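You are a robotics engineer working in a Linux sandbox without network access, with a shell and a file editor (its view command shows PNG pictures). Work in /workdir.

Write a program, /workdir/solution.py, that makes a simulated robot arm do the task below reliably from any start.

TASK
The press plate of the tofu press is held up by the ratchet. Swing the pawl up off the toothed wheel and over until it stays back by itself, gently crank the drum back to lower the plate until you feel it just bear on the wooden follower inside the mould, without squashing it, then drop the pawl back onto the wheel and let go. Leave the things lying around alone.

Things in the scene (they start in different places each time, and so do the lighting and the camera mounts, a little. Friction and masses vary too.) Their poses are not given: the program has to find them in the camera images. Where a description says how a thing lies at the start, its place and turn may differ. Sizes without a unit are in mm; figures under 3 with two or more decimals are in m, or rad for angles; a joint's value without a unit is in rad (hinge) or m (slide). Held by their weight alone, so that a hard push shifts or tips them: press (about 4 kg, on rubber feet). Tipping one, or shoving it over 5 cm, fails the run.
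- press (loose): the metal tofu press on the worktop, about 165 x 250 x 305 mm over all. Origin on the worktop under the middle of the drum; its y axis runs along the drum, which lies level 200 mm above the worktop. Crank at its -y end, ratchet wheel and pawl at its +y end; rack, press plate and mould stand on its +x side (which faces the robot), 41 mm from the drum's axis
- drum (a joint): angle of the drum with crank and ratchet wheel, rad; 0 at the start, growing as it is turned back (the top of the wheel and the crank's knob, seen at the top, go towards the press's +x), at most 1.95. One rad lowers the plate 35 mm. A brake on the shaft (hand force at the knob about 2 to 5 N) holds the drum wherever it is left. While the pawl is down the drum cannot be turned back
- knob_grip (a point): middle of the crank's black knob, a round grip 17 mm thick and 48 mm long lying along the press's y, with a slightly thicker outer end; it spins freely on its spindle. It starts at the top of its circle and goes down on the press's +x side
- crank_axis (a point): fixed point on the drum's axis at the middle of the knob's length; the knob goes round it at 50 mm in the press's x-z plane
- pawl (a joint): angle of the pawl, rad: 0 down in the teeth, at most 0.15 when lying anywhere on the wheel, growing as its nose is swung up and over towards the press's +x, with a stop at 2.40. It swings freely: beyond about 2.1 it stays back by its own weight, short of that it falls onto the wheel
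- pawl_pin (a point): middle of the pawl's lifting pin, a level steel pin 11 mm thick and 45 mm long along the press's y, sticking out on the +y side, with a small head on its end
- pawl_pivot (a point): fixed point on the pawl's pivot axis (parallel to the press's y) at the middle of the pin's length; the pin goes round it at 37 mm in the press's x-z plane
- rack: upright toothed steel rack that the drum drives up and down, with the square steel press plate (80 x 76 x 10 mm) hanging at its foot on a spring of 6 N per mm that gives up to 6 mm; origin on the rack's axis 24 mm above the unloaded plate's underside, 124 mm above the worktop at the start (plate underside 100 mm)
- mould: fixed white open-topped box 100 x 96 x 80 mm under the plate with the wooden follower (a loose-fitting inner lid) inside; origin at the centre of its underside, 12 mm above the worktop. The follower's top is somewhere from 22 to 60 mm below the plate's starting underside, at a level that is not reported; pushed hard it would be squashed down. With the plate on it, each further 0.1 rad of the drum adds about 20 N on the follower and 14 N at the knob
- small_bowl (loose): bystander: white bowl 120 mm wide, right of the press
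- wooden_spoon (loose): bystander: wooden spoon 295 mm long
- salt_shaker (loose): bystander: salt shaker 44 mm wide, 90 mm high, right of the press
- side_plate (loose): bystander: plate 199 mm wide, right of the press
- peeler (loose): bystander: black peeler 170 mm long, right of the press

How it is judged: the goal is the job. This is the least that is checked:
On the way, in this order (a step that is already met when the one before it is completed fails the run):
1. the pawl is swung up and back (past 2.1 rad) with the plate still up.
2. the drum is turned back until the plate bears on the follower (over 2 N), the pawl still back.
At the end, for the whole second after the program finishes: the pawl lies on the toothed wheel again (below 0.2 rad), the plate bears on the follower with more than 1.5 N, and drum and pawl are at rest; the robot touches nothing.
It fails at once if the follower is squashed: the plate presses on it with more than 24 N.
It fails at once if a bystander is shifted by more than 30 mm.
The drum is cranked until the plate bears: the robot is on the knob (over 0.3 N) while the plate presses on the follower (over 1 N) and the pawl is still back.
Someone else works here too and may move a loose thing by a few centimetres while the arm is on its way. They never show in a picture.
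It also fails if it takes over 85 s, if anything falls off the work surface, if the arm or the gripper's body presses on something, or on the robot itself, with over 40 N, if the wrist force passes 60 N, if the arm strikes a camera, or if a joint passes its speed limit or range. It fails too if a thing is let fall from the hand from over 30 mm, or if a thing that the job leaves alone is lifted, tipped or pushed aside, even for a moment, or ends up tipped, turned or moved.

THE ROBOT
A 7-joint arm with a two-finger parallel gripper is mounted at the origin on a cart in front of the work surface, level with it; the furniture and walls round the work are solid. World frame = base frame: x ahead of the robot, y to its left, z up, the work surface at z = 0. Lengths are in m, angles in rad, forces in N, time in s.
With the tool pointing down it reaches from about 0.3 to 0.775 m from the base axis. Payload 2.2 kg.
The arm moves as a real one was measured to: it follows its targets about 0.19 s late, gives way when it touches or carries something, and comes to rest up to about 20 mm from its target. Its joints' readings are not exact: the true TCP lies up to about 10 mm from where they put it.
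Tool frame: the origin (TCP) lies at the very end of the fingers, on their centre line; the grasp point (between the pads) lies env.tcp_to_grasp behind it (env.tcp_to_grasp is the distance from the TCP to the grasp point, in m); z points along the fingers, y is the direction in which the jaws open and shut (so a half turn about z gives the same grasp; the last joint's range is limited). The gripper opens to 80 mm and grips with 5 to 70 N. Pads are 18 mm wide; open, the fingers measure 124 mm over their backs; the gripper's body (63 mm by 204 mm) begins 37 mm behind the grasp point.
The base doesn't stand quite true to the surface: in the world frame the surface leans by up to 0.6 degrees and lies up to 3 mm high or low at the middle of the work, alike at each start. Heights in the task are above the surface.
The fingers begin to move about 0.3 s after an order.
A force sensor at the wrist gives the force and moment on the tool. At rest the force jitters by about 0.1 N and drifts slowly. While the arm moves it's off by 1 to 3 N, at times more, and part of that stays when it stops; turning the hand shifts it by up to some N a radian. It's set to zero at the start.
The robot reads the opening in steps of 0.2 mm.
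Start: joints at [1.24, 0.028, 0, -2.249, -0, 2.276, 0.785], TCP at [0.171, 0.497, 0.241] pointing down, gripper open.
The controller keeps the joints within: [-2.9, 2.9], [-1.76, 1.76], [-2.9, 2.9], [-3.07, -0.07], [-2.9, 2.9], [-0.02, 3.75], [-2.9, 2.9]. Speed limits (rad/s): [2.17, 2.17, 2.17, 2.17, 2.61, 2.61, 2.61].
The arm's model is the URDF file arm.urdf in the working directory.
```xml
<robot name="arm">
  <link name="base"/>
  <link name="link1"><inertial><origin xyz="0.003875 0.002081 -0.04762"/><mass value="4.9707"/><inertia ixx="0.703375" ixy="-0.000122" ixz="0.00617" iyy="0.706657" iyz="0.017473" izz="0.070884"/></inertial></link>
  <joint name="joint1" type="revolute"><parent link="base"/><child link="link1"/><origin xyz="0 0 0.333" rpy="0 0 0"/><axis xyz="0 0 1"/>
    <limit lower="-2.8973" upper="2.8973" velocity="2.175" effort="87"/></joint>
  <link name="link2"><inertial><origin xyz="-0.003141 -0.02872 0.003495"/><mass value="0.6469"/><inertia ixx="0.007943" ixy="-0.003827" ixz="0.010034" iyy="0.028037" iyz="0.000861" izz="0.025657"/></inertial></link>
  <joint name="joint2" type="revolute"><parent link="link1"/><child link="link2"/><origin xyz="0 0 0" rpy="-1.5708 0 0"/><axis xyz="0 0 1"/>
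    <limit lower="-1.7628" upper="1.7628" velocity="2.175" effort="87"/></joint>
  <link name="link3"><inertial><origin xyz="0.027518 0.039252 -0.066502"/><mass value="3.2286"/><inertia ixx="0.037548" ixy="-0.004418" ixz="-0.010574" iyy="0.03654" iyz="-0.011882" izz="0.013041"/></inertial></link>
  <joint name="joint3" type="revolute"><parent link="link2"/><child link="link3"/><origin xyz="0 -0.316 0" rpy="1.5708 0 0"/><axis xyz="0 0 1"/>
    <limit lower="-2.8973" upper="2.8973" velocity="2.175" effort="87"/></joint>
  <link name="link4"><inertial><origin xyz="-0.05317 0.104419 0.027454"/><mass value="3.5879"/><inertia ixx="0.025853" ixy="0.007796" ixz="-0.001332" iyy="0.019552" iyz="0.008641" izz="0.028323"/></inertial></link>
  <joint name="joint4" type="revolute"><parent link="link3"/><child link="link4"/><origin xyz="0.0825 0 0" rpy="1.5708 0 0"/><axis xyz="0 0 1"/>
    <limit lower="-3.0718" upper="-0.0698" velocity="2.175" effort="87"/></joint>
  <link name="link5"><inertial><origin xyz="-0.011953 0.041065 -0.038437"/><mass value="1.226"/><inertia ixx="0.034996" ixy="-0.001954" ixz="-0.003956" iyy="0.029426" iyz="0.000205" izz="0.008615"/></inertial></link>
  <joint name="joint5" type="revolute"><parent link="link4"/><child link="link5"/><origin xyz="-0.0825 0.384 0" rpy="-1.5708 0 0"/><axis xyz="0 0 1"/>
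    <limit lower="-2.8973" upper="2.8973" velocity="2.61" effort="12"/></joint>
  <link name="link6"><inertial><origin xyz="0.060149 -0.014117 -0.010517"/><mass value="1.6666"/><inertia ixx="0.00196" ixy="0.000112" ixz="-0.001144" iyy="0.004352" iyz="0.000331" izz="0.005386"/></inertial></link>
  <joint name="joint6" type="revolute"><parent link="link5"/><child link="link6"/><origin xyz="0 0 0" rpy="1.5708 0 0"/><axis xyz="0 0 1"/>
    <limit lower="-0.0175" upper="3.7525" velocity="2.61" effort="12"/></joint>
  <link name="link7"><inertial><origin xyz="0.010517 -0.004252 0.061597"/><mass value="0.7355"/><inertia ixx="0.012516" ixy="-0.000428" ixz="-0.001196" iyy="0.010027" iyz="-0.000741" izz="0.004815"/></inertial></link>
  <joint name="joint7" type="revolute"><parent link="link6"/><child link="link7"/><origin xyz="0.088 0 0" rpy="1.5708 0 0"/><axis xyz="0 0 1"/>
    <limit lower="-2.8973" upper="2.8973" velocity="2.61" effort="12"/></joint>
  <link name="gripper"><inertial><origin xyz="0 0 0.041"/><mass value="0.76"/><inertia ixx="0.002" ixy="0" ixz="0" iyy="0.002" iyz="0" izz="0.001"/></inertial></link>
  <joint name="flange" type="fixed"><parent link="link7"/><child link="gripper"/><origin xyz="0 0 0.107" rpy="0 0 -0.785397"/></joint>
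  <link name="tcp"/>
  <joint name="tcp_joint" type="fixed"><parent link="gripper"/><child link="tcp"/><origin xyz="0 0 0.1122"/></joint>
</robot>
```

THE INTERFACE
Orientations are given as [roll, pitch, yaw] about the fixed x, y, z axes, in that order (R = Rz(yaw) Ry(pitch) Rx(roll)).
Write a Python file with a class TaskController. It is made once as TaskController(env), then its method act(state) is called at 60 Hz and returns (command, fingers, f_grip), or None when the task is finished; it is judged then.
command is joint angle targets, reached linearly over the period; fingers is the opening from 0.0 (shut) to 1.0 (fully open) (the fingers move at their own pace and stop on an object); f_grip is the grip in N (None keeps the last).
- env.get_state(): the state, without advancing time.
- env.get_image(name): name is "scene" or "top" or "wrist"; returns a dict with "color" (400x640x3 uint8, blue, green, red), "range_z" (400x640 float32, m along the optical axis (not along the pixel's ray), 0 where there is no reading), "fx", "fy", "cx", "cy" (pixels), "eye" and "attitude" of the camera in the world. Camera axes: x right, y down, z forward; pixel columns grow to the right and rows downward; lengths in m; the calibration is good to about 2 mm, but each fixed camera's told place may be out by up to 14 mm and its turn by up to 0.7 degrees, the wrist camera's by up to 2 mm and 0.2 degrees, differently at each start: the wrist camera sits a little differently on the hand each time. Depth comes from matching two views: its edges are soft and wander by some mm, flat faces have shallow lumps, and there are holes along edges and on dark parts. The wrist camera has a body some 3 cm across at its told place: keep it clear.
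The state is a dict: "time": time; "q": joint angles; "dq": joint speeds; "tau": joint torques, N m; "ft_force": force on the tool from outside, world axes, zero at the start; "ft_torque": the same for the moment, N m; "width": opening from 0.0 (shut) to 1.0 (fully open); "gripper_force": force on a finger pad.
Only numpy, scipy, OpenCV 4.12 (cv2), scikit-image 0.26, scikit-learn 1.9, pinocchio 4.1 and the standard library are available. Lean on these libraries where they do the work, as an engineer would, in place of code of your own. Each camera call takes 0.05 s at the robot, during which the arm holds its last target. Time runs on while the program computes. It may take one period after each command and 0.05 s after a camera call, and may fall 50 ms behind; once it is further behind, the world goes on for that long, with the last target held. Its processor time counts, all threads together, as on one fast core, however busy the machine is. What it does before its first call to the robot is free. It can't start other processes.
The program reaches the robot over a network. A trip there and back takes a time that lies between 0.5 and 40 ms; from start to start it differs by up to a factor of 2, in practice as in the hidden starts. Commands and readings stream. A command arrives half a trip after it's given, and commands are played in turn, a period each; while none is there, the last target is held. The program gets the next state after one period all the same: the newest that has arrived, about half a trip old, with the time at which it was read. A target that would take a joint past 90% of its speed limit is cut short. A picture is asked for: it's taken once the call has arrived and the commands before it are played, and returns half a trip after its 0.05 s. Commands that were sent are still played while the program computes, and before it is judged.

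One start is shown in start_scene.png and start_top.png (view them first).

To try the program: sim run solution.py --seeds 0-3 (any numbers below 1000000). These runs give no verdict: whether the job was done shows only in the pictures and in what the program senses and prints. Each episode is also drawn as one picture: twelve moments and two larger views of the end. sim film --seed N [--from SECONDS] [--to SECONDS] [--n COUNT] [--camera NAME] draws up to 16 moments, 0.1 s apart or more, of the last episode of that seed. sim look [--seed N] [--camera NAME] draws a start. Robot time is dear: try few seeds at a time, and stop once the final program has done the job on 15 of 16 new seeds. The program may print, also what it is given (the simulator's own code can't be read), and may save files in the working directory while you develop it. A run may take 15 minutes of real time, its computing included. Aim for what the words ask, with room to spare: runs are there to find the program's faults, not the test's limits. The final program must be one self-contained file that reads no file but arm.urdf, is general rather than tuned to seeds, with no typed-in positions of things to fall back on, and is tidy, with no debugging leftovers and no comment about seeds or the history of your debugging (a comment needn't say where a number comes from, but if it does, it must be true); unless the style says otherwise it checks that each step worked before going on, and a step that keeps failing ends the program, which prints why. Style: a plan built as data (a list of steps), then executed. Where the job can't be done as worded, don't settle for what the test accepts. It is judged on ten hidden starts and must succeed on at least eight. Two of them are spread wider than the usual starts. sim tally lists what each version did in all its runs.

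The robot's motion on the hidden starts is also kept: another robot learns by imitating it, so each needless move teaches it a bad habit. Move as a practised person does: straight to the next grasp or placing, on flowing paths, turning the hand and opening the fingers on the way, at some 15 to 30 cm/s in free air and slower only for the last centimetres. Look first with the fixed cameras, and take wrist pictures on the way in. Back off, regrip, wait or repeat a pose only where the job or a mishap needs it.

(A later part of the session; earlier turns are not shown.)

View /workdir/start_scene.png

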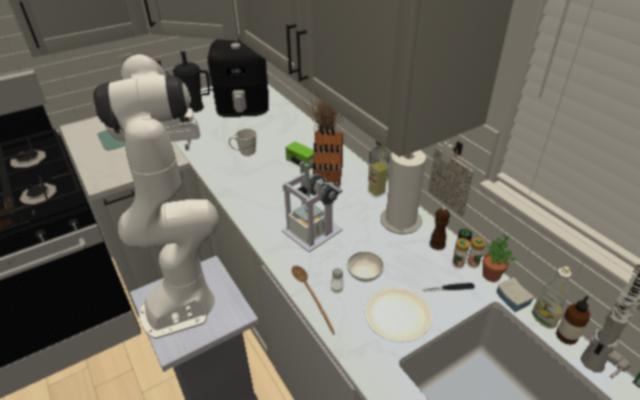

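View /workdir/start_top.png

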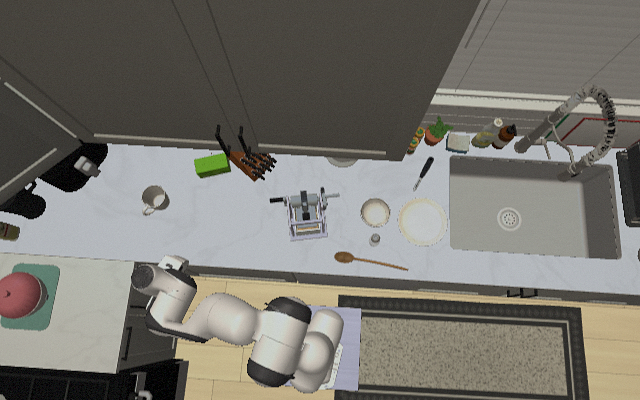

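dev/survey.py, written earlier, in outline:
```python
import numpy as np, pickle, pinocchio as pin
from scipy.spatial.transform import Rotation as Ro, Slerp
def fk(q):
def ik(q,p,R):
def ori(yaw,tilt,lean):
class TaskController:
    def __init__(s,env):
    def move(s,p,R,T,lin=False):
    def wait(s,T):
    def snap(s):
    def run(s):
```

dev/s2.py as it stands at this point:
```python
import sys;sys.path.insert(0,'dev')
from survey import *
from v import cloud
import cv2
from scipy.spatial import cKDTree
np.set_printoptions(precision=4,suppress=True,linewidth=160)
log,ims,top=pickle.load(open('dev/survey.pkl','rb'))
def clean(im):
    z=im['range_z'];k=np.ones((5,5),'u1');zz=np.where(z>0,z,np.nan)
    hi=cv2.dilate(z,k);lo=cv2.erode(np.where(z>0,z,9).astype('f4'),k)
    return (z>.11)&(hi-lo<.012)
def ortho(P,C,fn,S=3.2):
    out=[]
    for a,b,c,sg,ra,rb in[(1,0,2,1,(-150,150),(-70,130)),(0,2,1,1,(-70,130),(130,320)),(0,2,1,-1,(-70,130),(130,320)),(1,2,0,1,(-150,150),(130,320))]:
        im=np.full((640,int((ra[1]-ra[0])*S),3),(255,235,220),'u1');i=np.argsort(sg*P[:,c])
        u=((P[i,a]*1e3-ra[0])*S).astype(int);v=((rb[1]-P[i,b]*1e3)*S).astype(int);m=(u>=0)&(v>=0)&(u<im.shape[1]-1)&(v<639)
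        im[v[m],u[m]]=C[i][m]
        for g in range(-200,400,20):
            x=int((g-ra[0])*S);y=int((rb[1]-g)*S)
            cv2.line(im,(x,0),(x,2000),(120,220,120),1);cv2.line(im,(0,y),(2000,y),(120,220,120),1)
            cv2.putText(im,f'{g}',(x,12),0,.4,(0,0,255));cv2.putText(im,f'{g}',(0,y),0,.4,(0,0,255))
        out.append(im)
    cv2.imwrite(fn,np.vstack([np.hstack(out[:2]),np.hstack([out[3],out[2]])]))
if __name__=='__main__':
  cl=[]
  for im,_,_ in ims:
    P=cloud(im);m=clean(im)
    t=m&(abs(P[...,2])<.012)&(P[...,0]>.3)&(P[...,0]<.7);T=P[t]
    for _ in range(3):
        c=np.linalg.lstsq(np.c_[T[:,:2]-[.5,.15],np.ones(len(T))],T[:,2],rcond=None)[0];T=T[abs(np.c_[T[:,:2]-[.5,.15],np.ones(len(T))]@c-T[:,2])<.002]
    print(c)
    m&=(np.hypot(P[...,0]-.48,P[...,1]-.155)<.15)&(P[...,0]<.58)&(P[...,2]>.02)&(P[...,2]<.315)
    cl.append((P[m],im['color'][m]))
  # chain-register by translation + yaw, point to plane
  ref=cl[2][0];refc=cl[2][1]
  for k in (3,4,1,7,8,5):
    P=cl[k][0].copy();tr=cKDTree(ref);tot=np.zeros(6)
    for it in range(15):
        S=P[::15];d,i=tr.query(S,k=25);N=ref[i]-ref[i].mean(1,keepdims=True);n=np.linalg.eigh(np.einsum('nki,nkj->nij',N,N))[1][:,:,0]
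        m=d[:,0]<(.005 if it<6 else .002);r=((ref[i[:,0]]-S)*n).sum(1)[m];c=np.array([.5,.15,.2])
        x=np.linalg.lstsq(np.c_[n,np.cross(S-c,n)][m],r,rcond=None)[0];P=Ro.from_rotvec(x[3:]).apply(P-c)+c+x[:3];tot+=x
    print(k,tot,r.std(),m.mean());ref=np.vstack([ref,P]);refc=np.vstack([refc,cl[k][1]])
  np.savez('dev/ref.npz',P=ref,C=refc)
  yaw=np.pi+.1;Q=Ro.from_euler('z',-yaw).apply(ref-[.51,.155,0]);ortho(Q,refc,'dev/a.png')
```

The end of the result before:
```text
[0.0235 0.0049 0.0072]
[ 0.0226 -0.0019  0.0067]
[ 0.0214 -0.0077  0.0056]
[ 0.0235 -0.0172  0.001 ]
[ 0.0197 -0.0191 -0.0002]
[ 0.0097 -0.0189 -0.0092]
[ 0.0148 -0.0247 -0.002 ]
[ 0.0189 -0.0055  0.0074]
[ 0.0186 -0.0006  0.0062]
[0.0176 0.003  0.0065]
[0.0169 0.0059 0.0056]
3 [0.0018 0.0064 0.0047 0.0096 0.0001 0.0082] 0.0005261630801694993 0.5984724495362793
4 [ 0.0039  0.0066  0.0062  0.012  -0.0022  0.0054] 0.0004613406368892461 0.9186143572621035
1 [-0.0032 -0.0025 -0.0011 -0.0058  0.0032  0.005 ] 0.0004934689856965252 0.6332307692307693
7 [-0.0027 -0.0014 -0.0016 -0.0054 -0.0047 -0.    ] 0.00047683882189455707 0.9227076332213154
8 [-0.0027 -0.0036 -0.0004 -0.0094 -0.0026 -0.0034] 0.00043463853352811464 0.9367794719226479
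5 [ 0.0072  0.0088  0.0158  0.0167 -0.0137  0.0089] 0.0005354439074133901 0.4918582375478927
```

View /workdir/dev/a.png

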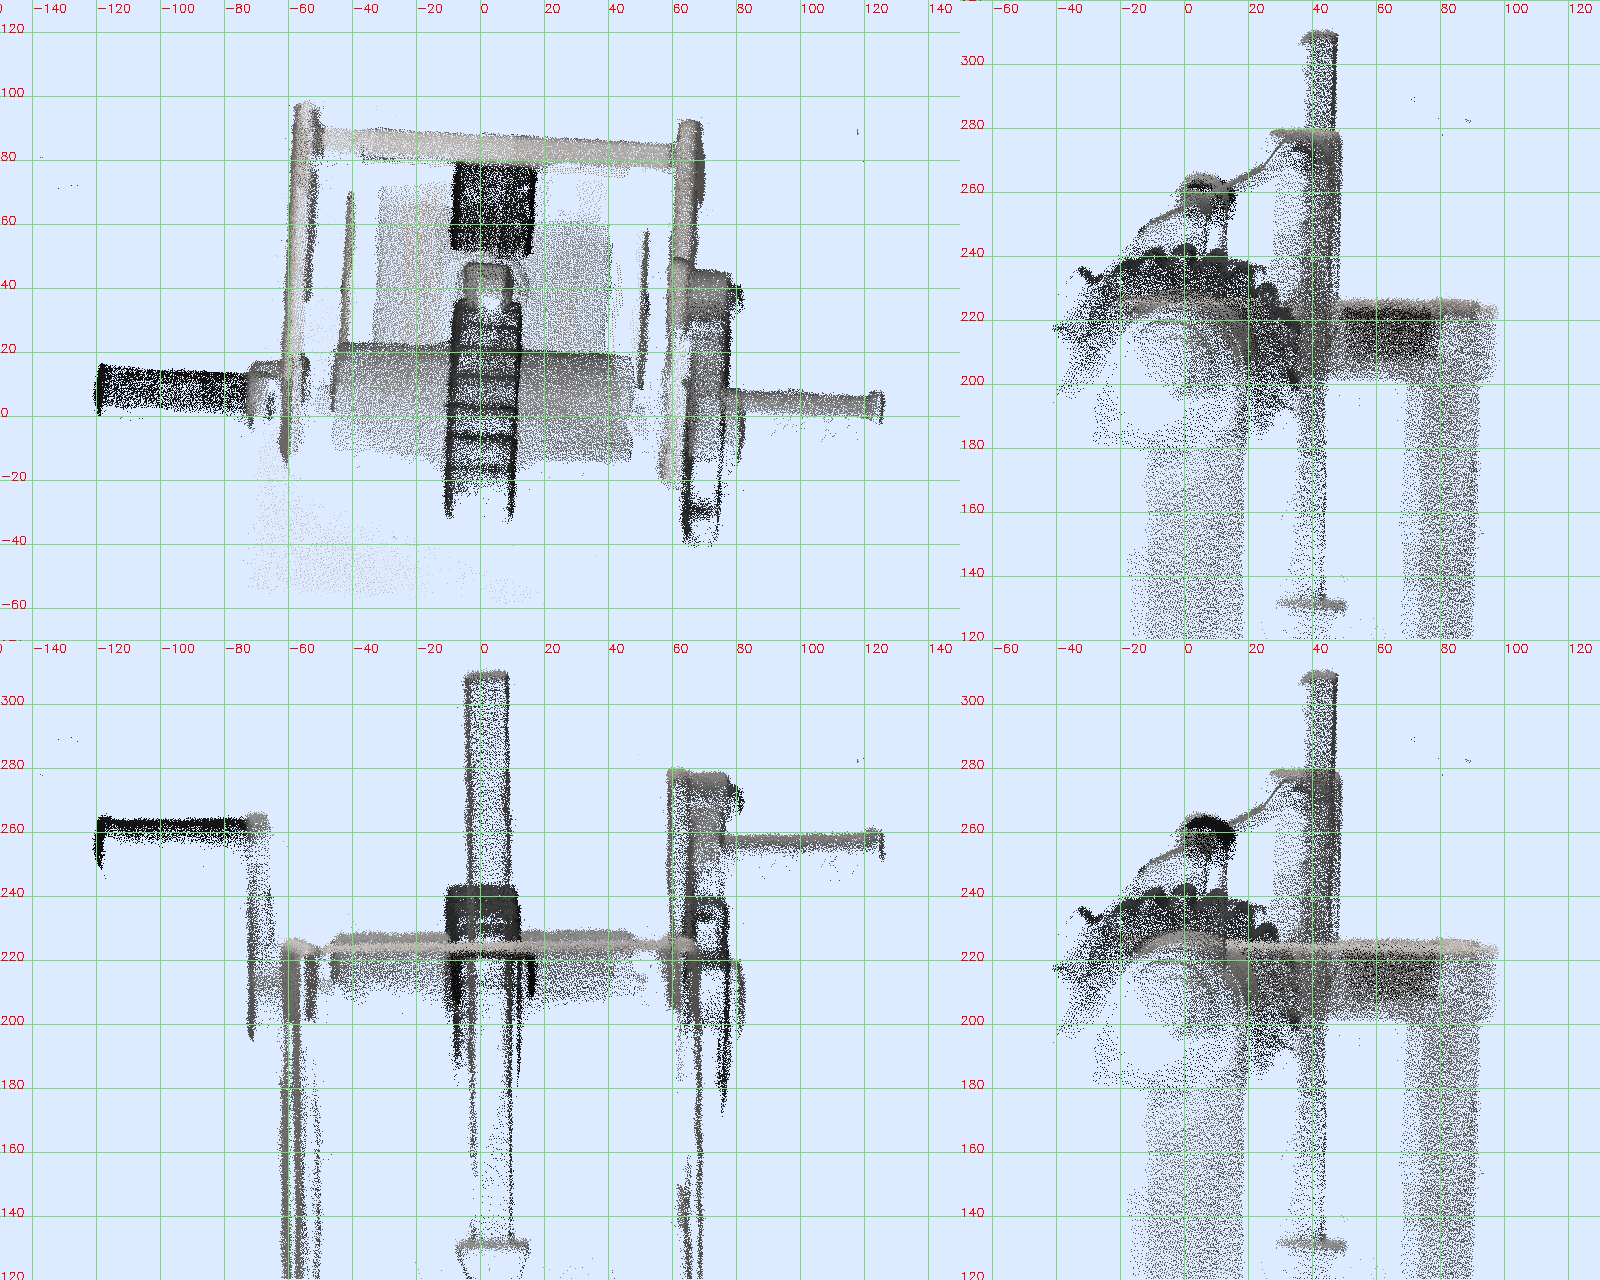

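```bash
cd /workdir; cat > dev/s3.py <<'E'
import sys;sys.path.insert(0,'dev')
from s2 import *
from scipy.optimize import least_squares
d=np.load('dev/ref.npz');P,C=d['P'],d['C']
n=np.array([-.0214,.0077,1]);R0=Ro.align_vectors([[0,0,1]],[n])[0]
Q=(Ro.from_euler('z',-np.pi-.1+.047)*R0).apply(P-[.51,.155,.0058])*1e3
def circ(m,r0,c0,fix=False):
    S=Q[m];f=least_squares(lambda x:np.hypot(S[:,0]-x[0],S[:,2]-x[1])-(r0 if fix else x[2]),[*c0,r0],loss='cauchy',f_scale=.5);return f.x.round(2),len(S)
def box(x,y,z):return (Q[:,0]>x[0])&(Q[:,0]<x[1])&(Q[:,1]>y[0])&(Q[:,1]<y[1])&(Q[:,2]>z[0])&(Q[:,2]<z[1])
a=circ(box((-28,25),(-40,-15),(195,230)),23,(0,200));b=circ(box((-28,25),(18,40),(195,230)),23,(0,200));print(a,b)
Q-=[(a[0][0]+b[0][0])/2,1.0,(a[0][1]+b[0][1])/2-200]
for y in((-115,-100),(-95,-78)):print('knob',circ(box((-20,20),y,(235,265)),8.5,(0,250)),circ(box((-20,20),y,(235,265)),8.5,(0,250),1))
for y in((80,98),(100,118)):print('pin',circ(box((-20,20),y,(235,265)),5.5,(5,248)),circ(box((-20,20),y,(235,265)),5.5,(5,248),1))
print('hub',circ(box((30,55),(68,74),(255,280)),8,(40,265)));print('stub',circ(box((30,55),(77,80),(255,280)),4,(40,265)))
ortho(Q/1e3,C,'dev/a.png');np.savez('dev/ref2.npz',P=Q,C=C)
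im=np.full((1000,1400,3),(255,235,220),'u1')
m=box((-50,70),(66,130),(180,290));i=np.where(m)[0];i=i[np.argsort(Q[i,1])]
for j in i: cv2.circle(im,(int((Q[j,0]+50)*10),int((285-Q[j,2])*10)),1,(0,0,255) if Q[j,1]>77 else [int(x) for x in C[j]],-1)
for g in range(-50,300,10):
    cv2.line(im,((g+50)*10,0),((g+50)*10,999),(120,220,120));cv2.putText(im,str(g),((g+50)*10,12),0,.4,0);cv2.line(im,(0,(285-g)*10),(1400,(285-g)*10),(120,220,120));cv2.putText(im,str(g),(0,(285-g)*10),0,.4,0)
cv2.imwrite('dev/b.png',im)
E
python dev/s3.py
```

View /workdir/dev/a.png

View /workdir/dev/b.png

```text
(array([ -1.34, 200.07,  21.83]), 6741) (array([ -7.56, 199.99,  21.98]), 7570)
knob (array([ 11.21, 250.71,   7.81]), 1814) (array([ 16.44, 265.08,   8.5 ]), 1814)
knob (array([  9.29, 250.38,   7.96]), 2323) (array([  9.09, 249.81,   8.5 ]), 2323)
pin (array([ 44695.96,  90127.21, 100377.01]), 1974) (array([  2.12, 255.36,   5.5 ]), 1974)
pin (array([31810.35, 63149.71, 70486.39]), 2013) (array([  0.43, 255.16,   5.5 ]), 2013)
hub (array([ 31.95, 261.36,  10.34]), 1936)
stub (array([ 32.2 , 263.63,   7.89]), 765)
```

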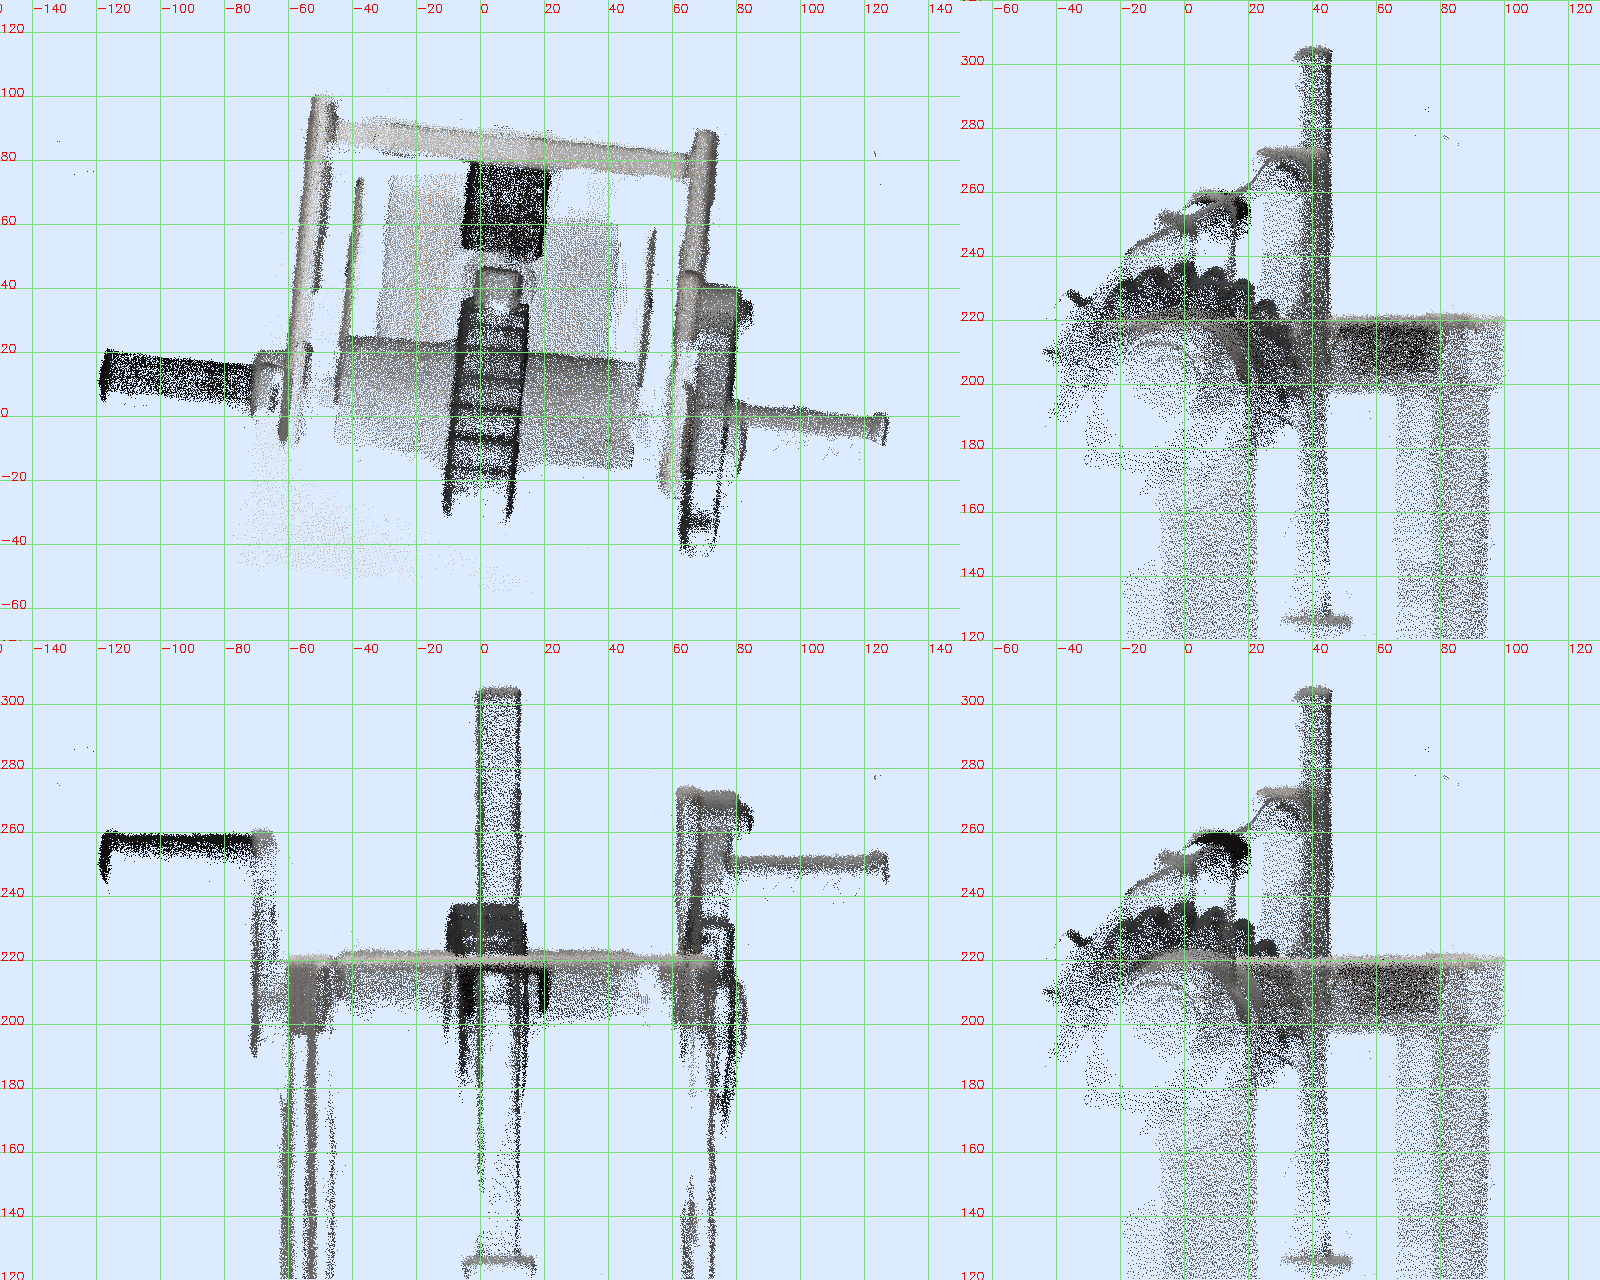

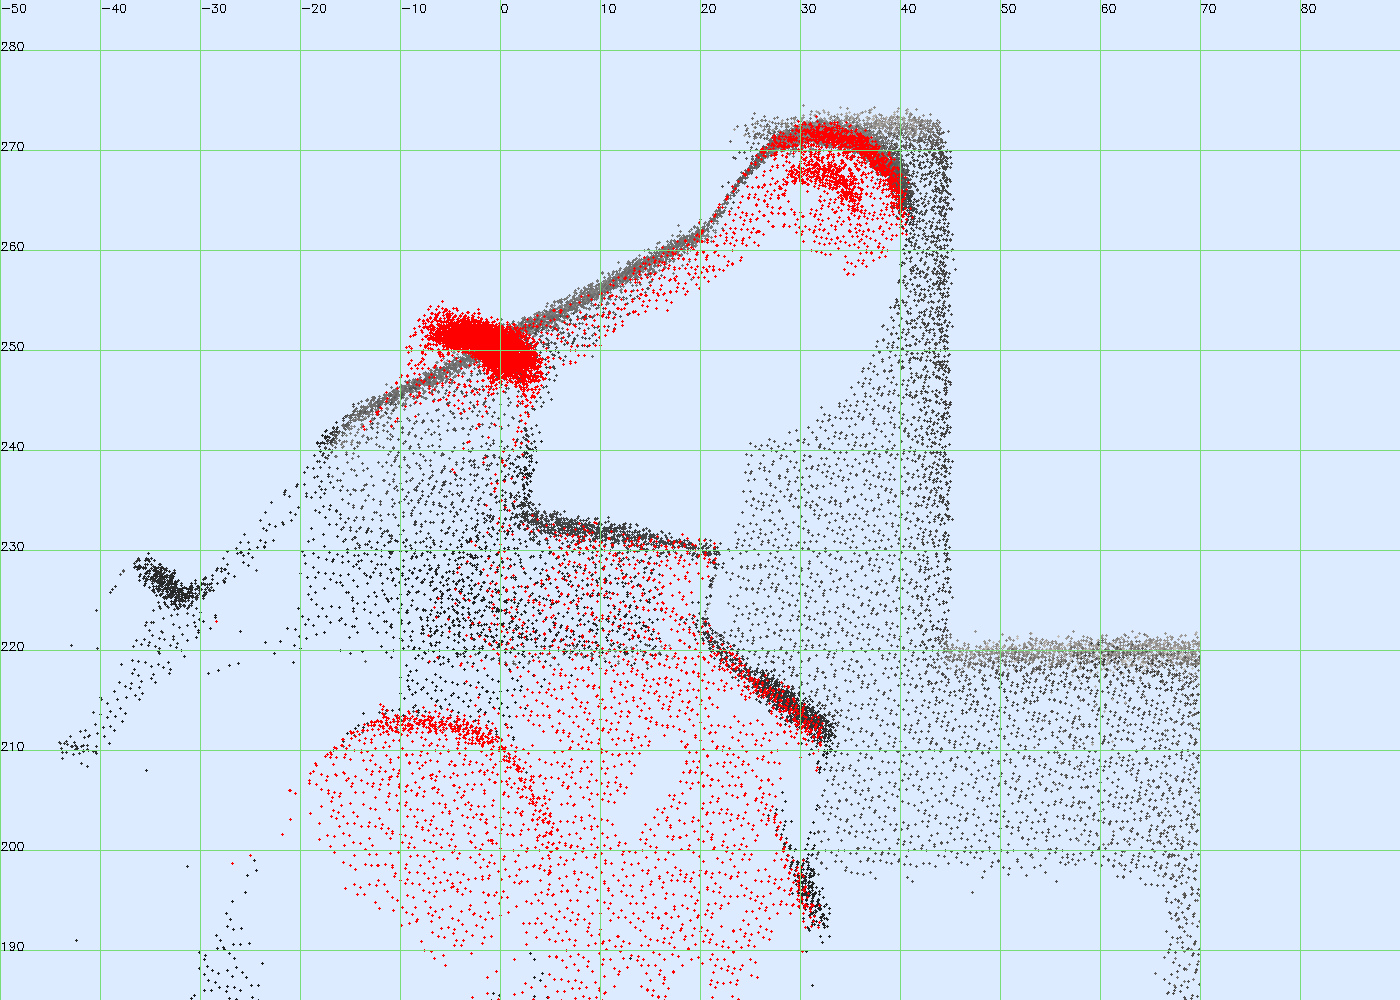

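```bash
cd /workdir; sed -i 's/-.1+.047/-.1-.05/; s/(5,248)/(6,245)/g' dev/s3.py; python dev/s3.py; cat > dev/s4.py <<'E'
import numpy as np,cv2
from scipy.optimize import least_squares
from scipy.spatial.transform import Rotation as Ro
np.set_printoptions(precision=2,suppress=True,linewidth=160)
Q=np.load('dev/ref2.npz')['P'];Q=Q[np.random.default_rng(0).choice(len(Q),25000,replace=False)]
B=dict(railA=[-20,96,-63,-57,199,220],railB=[-20,96,57,63,199,220],legA=[-17,17,-63,-57,10,220],legB=[-17,17,57,63,10,220],fA=[71,91,-63,-57,10,220],fB=[71,91,57,63,10,220],
 bar=[79,89,-57,57,205,220],guide=[49,79,-13,13,200,218],rack=[35,47,-6,6,130,305],post=[30,50,57,63,220,273],crank=[-9,9,-73,-66,200,250],plate=[1,81,-38,38,100,110],mould=[-9,91,-48,48,12,92])
Cy=dict(drum=[0,200,22,-46,46],gear=[0,200,35,-10,10],wheel=[0,200,36,65,75],knob=[3,250,8.5,-120,-73],pin=[6,245,5.5,76,122],hub=[39,262,9,64,76])
def sd(P,b,c):
    q=np.abs(P[:,None]-(b[:,::2]+b[:,1::2])/2)-(b[:,1::2]-b[:,::2])/2
    d1=np.linalg.norm(np.maximum(q,0),axis=2)+np.minimum(q.max(2),0)
    q=np.stack([np.hypot(P[:,None,0]-c[:,0],P[:,None,2]-c[:,1])-c[:,2],abs(P[:,None,1]-(c[:,3]+c[:,4])/2)-(c[:,4]-c[:,3])/2],-1)
    return np.c_[d1,np.linalg.norm(np.maximum(q,0),axis=2)+np.minimum(q.max(2),0)]
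b0=np.array(list(B.values()),float);c0=np.array(list(Cy.values()),float)
T=lambda x:Ro.from_rotvec(x[3:]).apply(Q-[0,0,200])+[0,0,200]+x[:3]
f=least_squares(lambda x:sd(T(x),b0,c0).min(1),np.zeros(6),loss='cauchy',f_scale=.7);print(f.x[:3],f.x[3:]*1e3)
Q=T(f.x);D=sd(Q,b0,c0);a=D.argmin(1);ok=abs(D.min(1))<4
for k,n in enumerate([*B,*Cy]):
    S=Q[ok&(a==k)]
    if n in B: x0=b0[k];g=lambda x:np.r_[sd(S,x[None],c0)[:,0],.5*(x-x0)]
    else: x0=c0[k-len(B)];g=lambda x:np.r_[sd(S,b0[:1],x[None])[:,1],.5*(x-x0)]
    r=least_squares(g,x0,loss='cauchy',f_scale=.7);print(n,len(S),r.x,np.median(abs(r.fun)).round(2))
print(ok.mean())
E
python dev/s4.py
```

View /workdir/dev/a.png

View /workdir/dev/b.png

```text
(array([ -3.81, 200.73,  21.17]), 6565) (array([ -4.54, 200.49,  21.48]), 7522)
knob (array([  0.59, 249.91,   8.01]), 1818) (array([  0.41, 249.4 ,   8.5 ]), 1818)
knob (array([  0.81, 249.98,   7.81]), 2319) (array([  0.52, 249.24,   8.5 ]), 2319)
pin (array([  6.63, 246.65,   4.32]), 1963) (array([  6.  , 245.48,   5.5 ]), 1963)
pin (array([  6.26, 246.18,   4.82]), 2012) (array([  5.93, 245.5 ,   5.5 ]), 2012)
hub (array([ 38.9 , 262.29,   8.82]), 1942)
stub (array([ 38.51, 261.71,   5.86]), 633)
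[ 0.57 -2.56  0.47] [-4.18 -1.51  2.23]
railA 1805 [-20.    95.84 -62.78 -56.99 197.59 219.88] 0.44
railB 1271 [-18.71  95.25  57.08  62.68 198.05 219.68] 0.44
legA 1231 [-20.18  17.43 -63.18 -57.75  10.   220.  ] 0.41
legB 216 [-17.    16.05  57.    62.34  10.   220.  ] 0.38
fA 1124 [ 71.2   90.07 -62.88 -57.12  10.   220.  ] 0.35
fB 416 [ 71.71  90.65  57.09  62.58  10.   220.  ] 0.45
bar 1512 [ 79.31  87.77 -56.09  56.07 205.   220.05] 0.44
guide 1234 [ 50.43  78.12 -11.75  11.76 199.98 218.02] 0.41
rack 1853 [ 35.11  45.72  -5.86   6.   126.49 303.88] 0.39
post 784 [ 29.68  50.84  57.03  62.58 220.   272.42] 0.37
crank 312 [ -9.    10.08 -73.02 -66.33 196.46 252.27] 0.49
plate 2527 [  3.84  81.   -36.3   35.01 100.   110.18] 0.5
mould 1186 [ -7.18  89.59 -47.13  46.09  12.    92.08] 0.45
drum 2637 [  0.54 200.46  21.31 -47.13  45.95] 0.44
gear 2395 [  0.83 201.13  34.75 -10.     9.8 ] 0.64
wheel 1046 [  0.15 197.28  38.39  64.88  74.78] 0.63
knob 1021 [   1.42  250.69    8.02 -119.97  -69.23] 0.41
pin 694 [  6.38 245.9    5.25  72.3  124.47] 0.43
hub 534 [ 38.58 261.35  10.01  63.91  75.63] 0.47
0.95192
```

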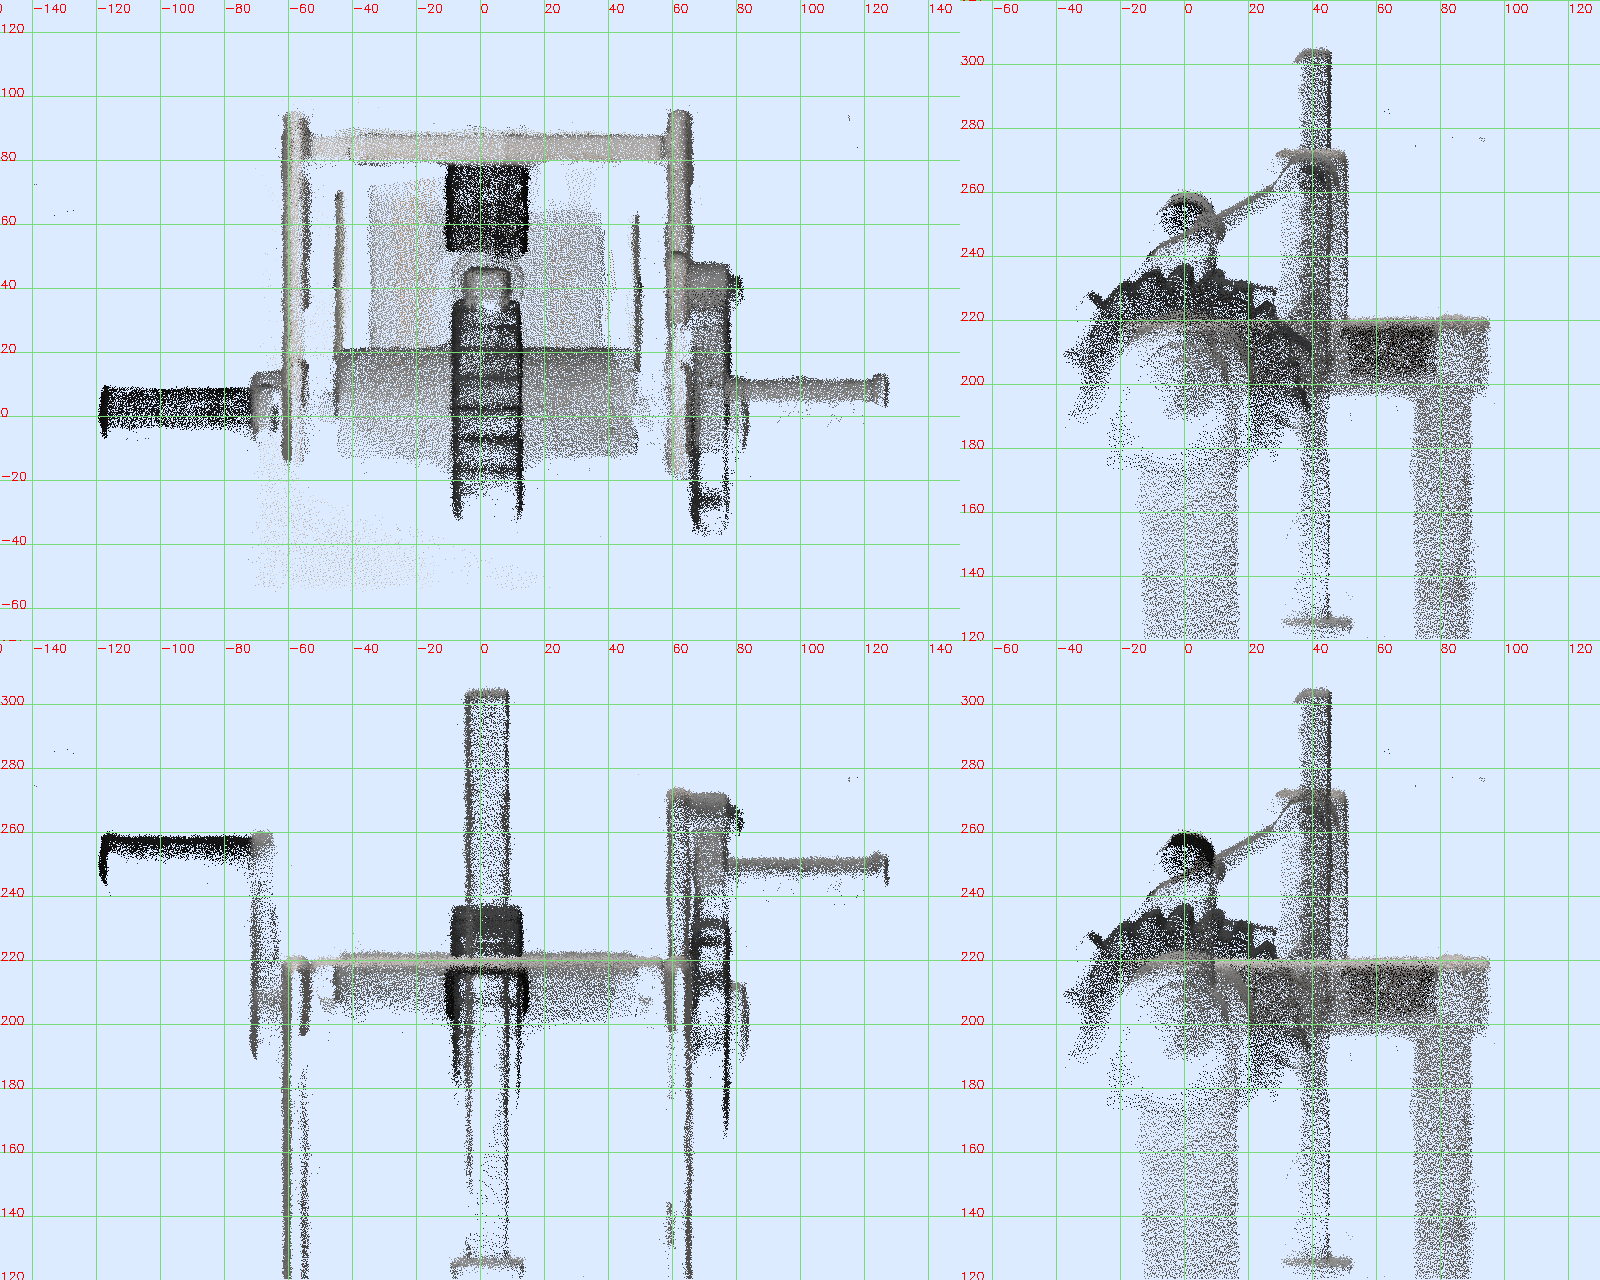

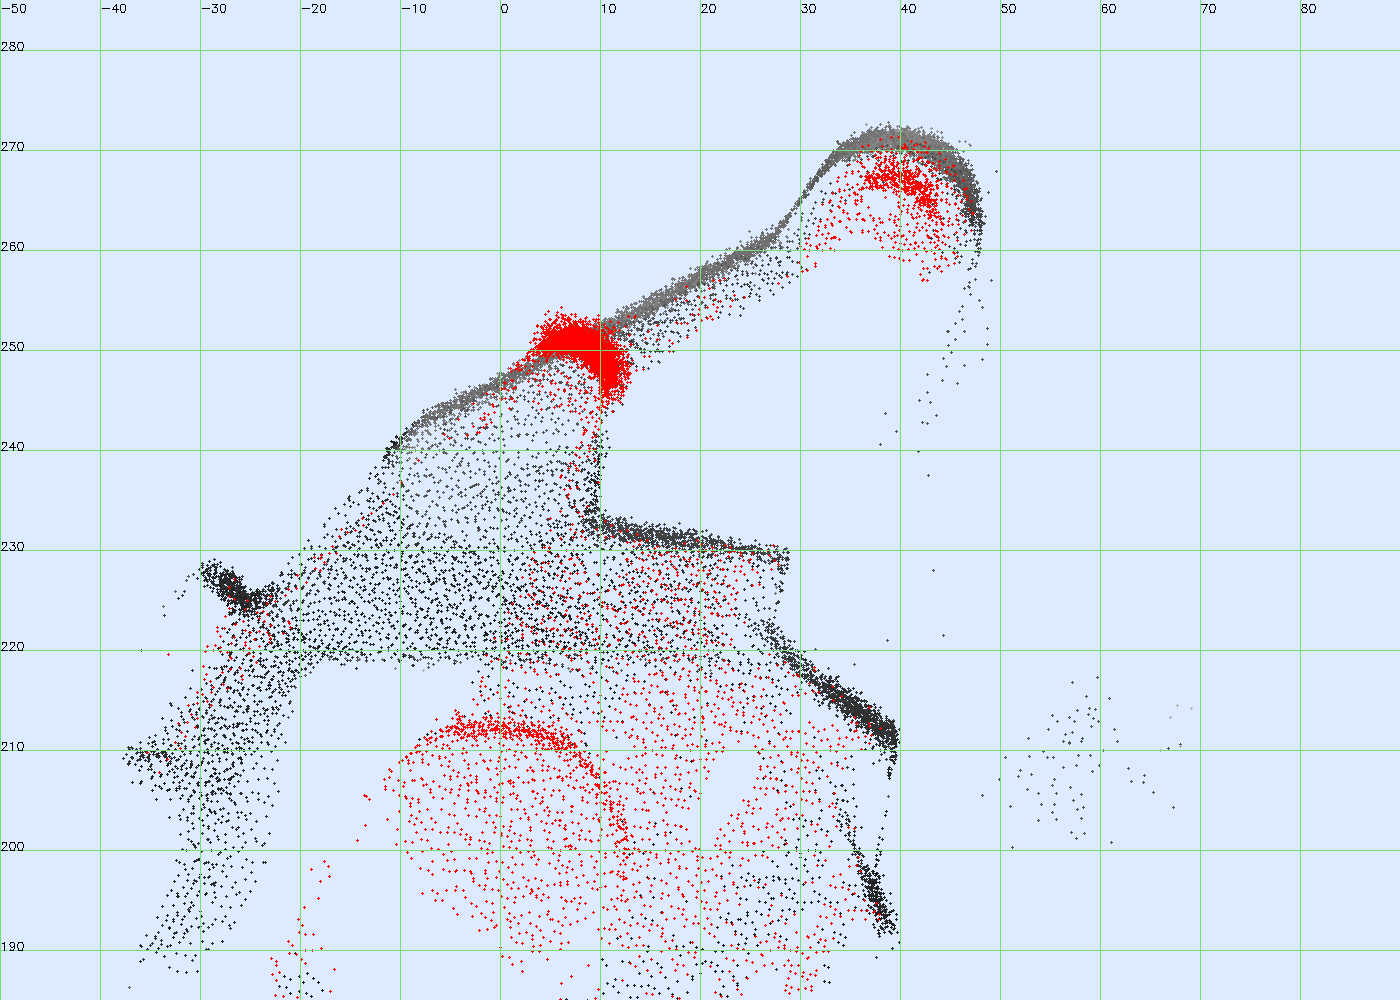

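```bash
cd /workdir; cat > dev/id.py <<'E'
import sys;sys.path.insert(0,'dev')
from survey import *
from scipy.signal import savgol_filter
from scipy.optimize import lsq_linear
np.set_printoptions(precision=2,suppress=True,linewidth=160)
log,ims,top=pickle.load(open('dev/survey.pkl','rb'))
t=np.array([s['time'] for s,_ in log]);q=np.array([s['q'] for s,_ in log]);dq=np.array([s['dq'] for s,_ in log]);tau=np.array([s['tau'] for s,_ in log]);qd=np.array([c for _,c in log])
print(np.diff(t)[:40]*1e3)
ddq=savgol_filter(dq,9,2,deriv=1,delta=1/60,axis=0)
G=np.array([pin.computeGeneralizedGravity(M,D,a).copy() for a in q]);ID=np.array([pin.rnea(M,D,a,b,c).copy() for a,b,c in zip(q,dq,ddq)])
print((tau-G)[::100]);print((tau-ID)[-5:], q[-5:]*1e3,dq[-5:]*1e3)
Js=[pin.computeFrameJacobian(M,D,a,M.getFrameId('gripper'),pin.LOCAL_WORLD_ALIGNED).copy() for a in q]
for lag in (0,1,2,3,4,5):
  A=[];b=[]
  for i in range(10,len(t),2):
    e=qd[i-lag]-q[i];J=Js[i];Jv,Jw=J[:3],J[3:]
    A.append(np.c_[np.diag(e),-np.diag(dq[i]),Jv.T@Jv@e,Jw.T@Jw@e,-Jv.T@Jv@dq[i],-Jw.T@Jw@dq[i],-np.diag(np.tanh(dq[i]/.01)),np.eye(7)]);b.append((ID-G)[i])
  A=np.vstack(A);b=np.hstack(b)
  # scale is fixed by taking the linear stiffness as 750
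  k=14;x=np.linalg.lstsq(np.delete(A,k,1),b-750*A[:,k],rcond=None)[0];x=np.insert(x,k,750)
  print(lag,(A@x-b).std(),x[:7],x[7:14],x[14:18],x[18:25],x[25:])
  x=np.linalg.lstsq(A,b,rcond=None)[0];print('   free',(A@x-b).std(),x[:7],x[7:14],x[14:18],x[18:25],x[25:])
E
python dev/id.py
```

```text
[75.  16.7 16.6 16.7 16.7 16.6 16.7 16.7 16.6 16.7 16.7 16.6 16.7 16.7 16.6 16.7 16.7 16.6 16.7 16.7 16.6 16.7 16.7 16.6 16.7 16.7 16.6 16.7 16.7 16.6 16.7
 16.7 16.6 16.7 16.7 16.6 16.7 16.7 16.6 16.7]
[[ 0.06 -0.96  0.07  0.37 -0.01  0.07 -0.07]
 [-0.02 -1.75  1.8  -0.34 -0.64 -0.74 -0.42]
 [ 0.35 -2.61  1.11  0.21 -0.73  0.76 -0.46]
 [-0.02 -1.89  0.53  0.04 -0.64  0.82 -0.44]
 [ 1.35 -2.41  0.29  0.24  0.68  0.83 -0.46]
 [-0.84 -0.77  1.04  0.89  0.66  0.87 -0.47]
 [-1.7  -0.21 -1.28  1.8   0.75 -0.84 -0.46]
 [-0.99 -2.11  0.68  1.74  0.9  -0.75 -0.39]
 [ 0.66 -1.97 -0.68  0.32 -0.72  0.86  0.35]
 [ 0.26  0.43 -1.36  1.91 -0.77 -0.8   0.33]
 [ 0.82 -0.02 -0.31  0.56 -0.78 -0.02  0.41]
 [ 2.11  0.18  0.97  1.9  -0.76 -0.97  0.44]
 [ 1.17 -2.19 -0.17  1.18  0.01 -0.36  0.3 ]
 [-0.04 -2.5  -0.24 -0.29  0.67  0.61 -0.29]
 [ 0.99 -2.91  0.36 -0.21  0.47  0.6   0.35]
 [ 0.99 -2.86  0.33 -0.23  0.03  0.6   0.42]
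 [ 0.93 -2.84  0.29 -0.24 -0.13  0.6   0.42]]
[[ 0.93 -2.85  0.28 -0.24 -0.13  0.59  0.41]
 [ 0.93 -2.83  0.28 -0.25 -0.12  0.6   0.42]
 [ 0.93 -2.81  0.29 -0.26 -0.12  0.6   0.41]
 [ 0.94 -2.79  0.29 -0.26 -0.12  0.59  0.42]
 [ 0.94 -2.78  0.29 -0.27 -0.13  0.59  0.42]] [[  884.9     36.36     7.89 -2249.01  -543.38  2191.33   484.17]
 [  884.9     36.36     7.89 -2249.01  -543.38  2191.33   484.17]
 [  884.9     36.36     7.89 -2249.01  -543.38  2191.33   484.17]
 [  884.9     36.36     7.89 -2249.01  -543.38  2191.33   484.17]
 [  884.9     36.36     7.89 -2249.    -543.38  2191.33   484.18]] [[-0.06  1.65 -0.12  1.44  0.06  1.49 -1.55]
 [-0.09 -0.22  0.2   0.89  0.63  1.52  0.83]
 [ 0.11  0.01  0.56  0.54 -1.35 -0.73  0.84]
 [ 0.95  1.51 -0.34  0.88  0.87 -0.25 -1.44]
 [ 0.5   0.27 -0.48  0.3  -0.81  0.63 -1.12]]
0 0.8084413115206381 [-10.81 -52.05 -26.46   5.58  -9.19   1.53  -3.81] [ -4.62 -11.04  -5.19   1.44  -2.36  -0.44  -0.87] [750.    24.64 138.55   4.55] [ 0.91 -0.02 -0.16  1.12  0.17  0.35  0.27] [-0.26  1.66 -0.27 -1.85  0.02 -0.25 -0.02]
   free 0.1446636292776775 [-0.65  6.29  9.55 -2.32 -0.29  1.62 -0.49] [-0.24  1.5   1.47 -0.27 -0.12  0.13 -0.11] [165.51   3.05  30.54   0.59] [0.17 0.39 0.1  0.12 0.03 0.06 0.03] [-0.06  0.65 -0.08 -0.41 -0.   -0.04 -0.  ]
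1 0.715114728257431 [-11.77 -47.53 -20.57   1.87  -8.15   2.9   -3.98] [-4.3  -9.18 -4.11  0.64 -1.97 -0.27 -0.82] [750.    21.96 128.29   3.78] [ 0.81  0.01 -0.07  1.04  0.15  0.34  0.23] [-0.27  1.7  -0.28 -1.83  0.01 -0.24 -0.02]
   free 0.14556768604322493 [-0.8   6.38 11.33 -2.97 -0.46  1.77 -0.63] [-0.25  1.59  1.6  -0.37 -0.16  0.1  -0.13] [185.25   3.4   31.47   0.62] [0.17 0.39 0.13 0.14 0.03 0.07 0.03] [-0.07  0.72 -0.09 -0.45 -0.   -0.05 -0.  ]
2 0.6302565450298335 [-13.2  -42.7  -13.31  -2.03  -7.25   3.93  -4.11] [-4.05 -7.34 -2.91 -0.12 -1.63 -0.18 -0.75] [750.    19.34 117.73   3.07] [0.7  0.04 0.03 0.95 0.12 0.32 0.18] [-0.27  1.75 -0.29 -1.81  0.01 -0.22 -0.02]
   free 0.14840430923157205 [-1.02  6.42 13.55 -3.84 -0.68  1.91 -0.81] [-0.26  1.68  1.74 -0.49 -0.19  0.06 -0.15] [207.53   3.72  32.19   0.64] [0.18 0.39 0.17 0.15 0.03 0.07 0.04] [-0.08  0.79 -0.11 -0.5  -0.   -0.05 -0.  ]
3 0.5544218931295896 [-14.95 -37.63  -4.65  -6.06  -6.57   4.59  -4.17] [-3.82 -5.56 -1.68 -0.8  -1.35 -0.18 -0.68] [750.    16.8  106.89   2.44] [0.61 0.08 0.13 0.87 0.1  0.29 0.15] [-0.28  1.8  -0.31 -1.79  0.01 -0.2  -0.01]
   free 0.15372041524768798 [-1.36  6.39 16.26 -4.96 -0.98  2.03 -1.01] [-0.28  1.77  1.87 -0.63 -0.23  0.   -0.16] [232.2    3.98  32.55   0.63] [0.18 0.38 0.21 0.15 0.03 0.08 0.03] [-0.09  0.87 -0.12 -0.56 -0.   -0.06 -0.  ]
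4 0.48838652962891665 [-16.97 -32.37   5.57 -10.16  -6.02   4.95  -4.1 ] [-3.59 -3.86 -0.46 -1.4  -1.12 -0.23 -0.59] [750.    14.34  95.78   1.89] [0.52 0.12 0.25 0.78 0.08 0.26 0.11] [-0.29  1.86 -0.33 -1.77  0.   -0.19 -0.01]
   free 0.1621373667309587 [-1.88  6.25 19.33 -6.35 -1.33  2.1  -1.22] [-0.31  1.84  1.97 -0.79 -0.27 -0.06 -0.17] [259.12   4.16  32.44   0.61] [0.18 0.37 0.26 0.16 0.02 0.08 0.03] [-0.1   0.95 -0.14 -0.62 -0.   -0.06 -0.  ]
5 0.43359074226605665 [-18.9  -27.14  16.45 -14.18  -5.63   5.07  -3.9 ] [-3.33 -2.3   0.58 -1.87 -0.92 -0.31 -0.49] [750.    12.03  84.43   1.41] [0.44 0.16 0.37 0.69 0.06 0.22 0.09] [-0.29  1.92 -0.35 -1.75 -0.   -0.17 -0.01]
   free 0.17418283400661602 [-2.6   5.95 22.39 -7.96 -1.72  2.1  -1.41] [-0.35  1.91  1.96 -0.94 -0.29 -0.14 -0.18] [287.08   4.26  31.62   0.57] [0.18 0.36 0.3  0.16 0.02 0.08 0.03] [-0.11  1.02 -0.16 -0.68 -0.   -0.07 -0.  ]
```

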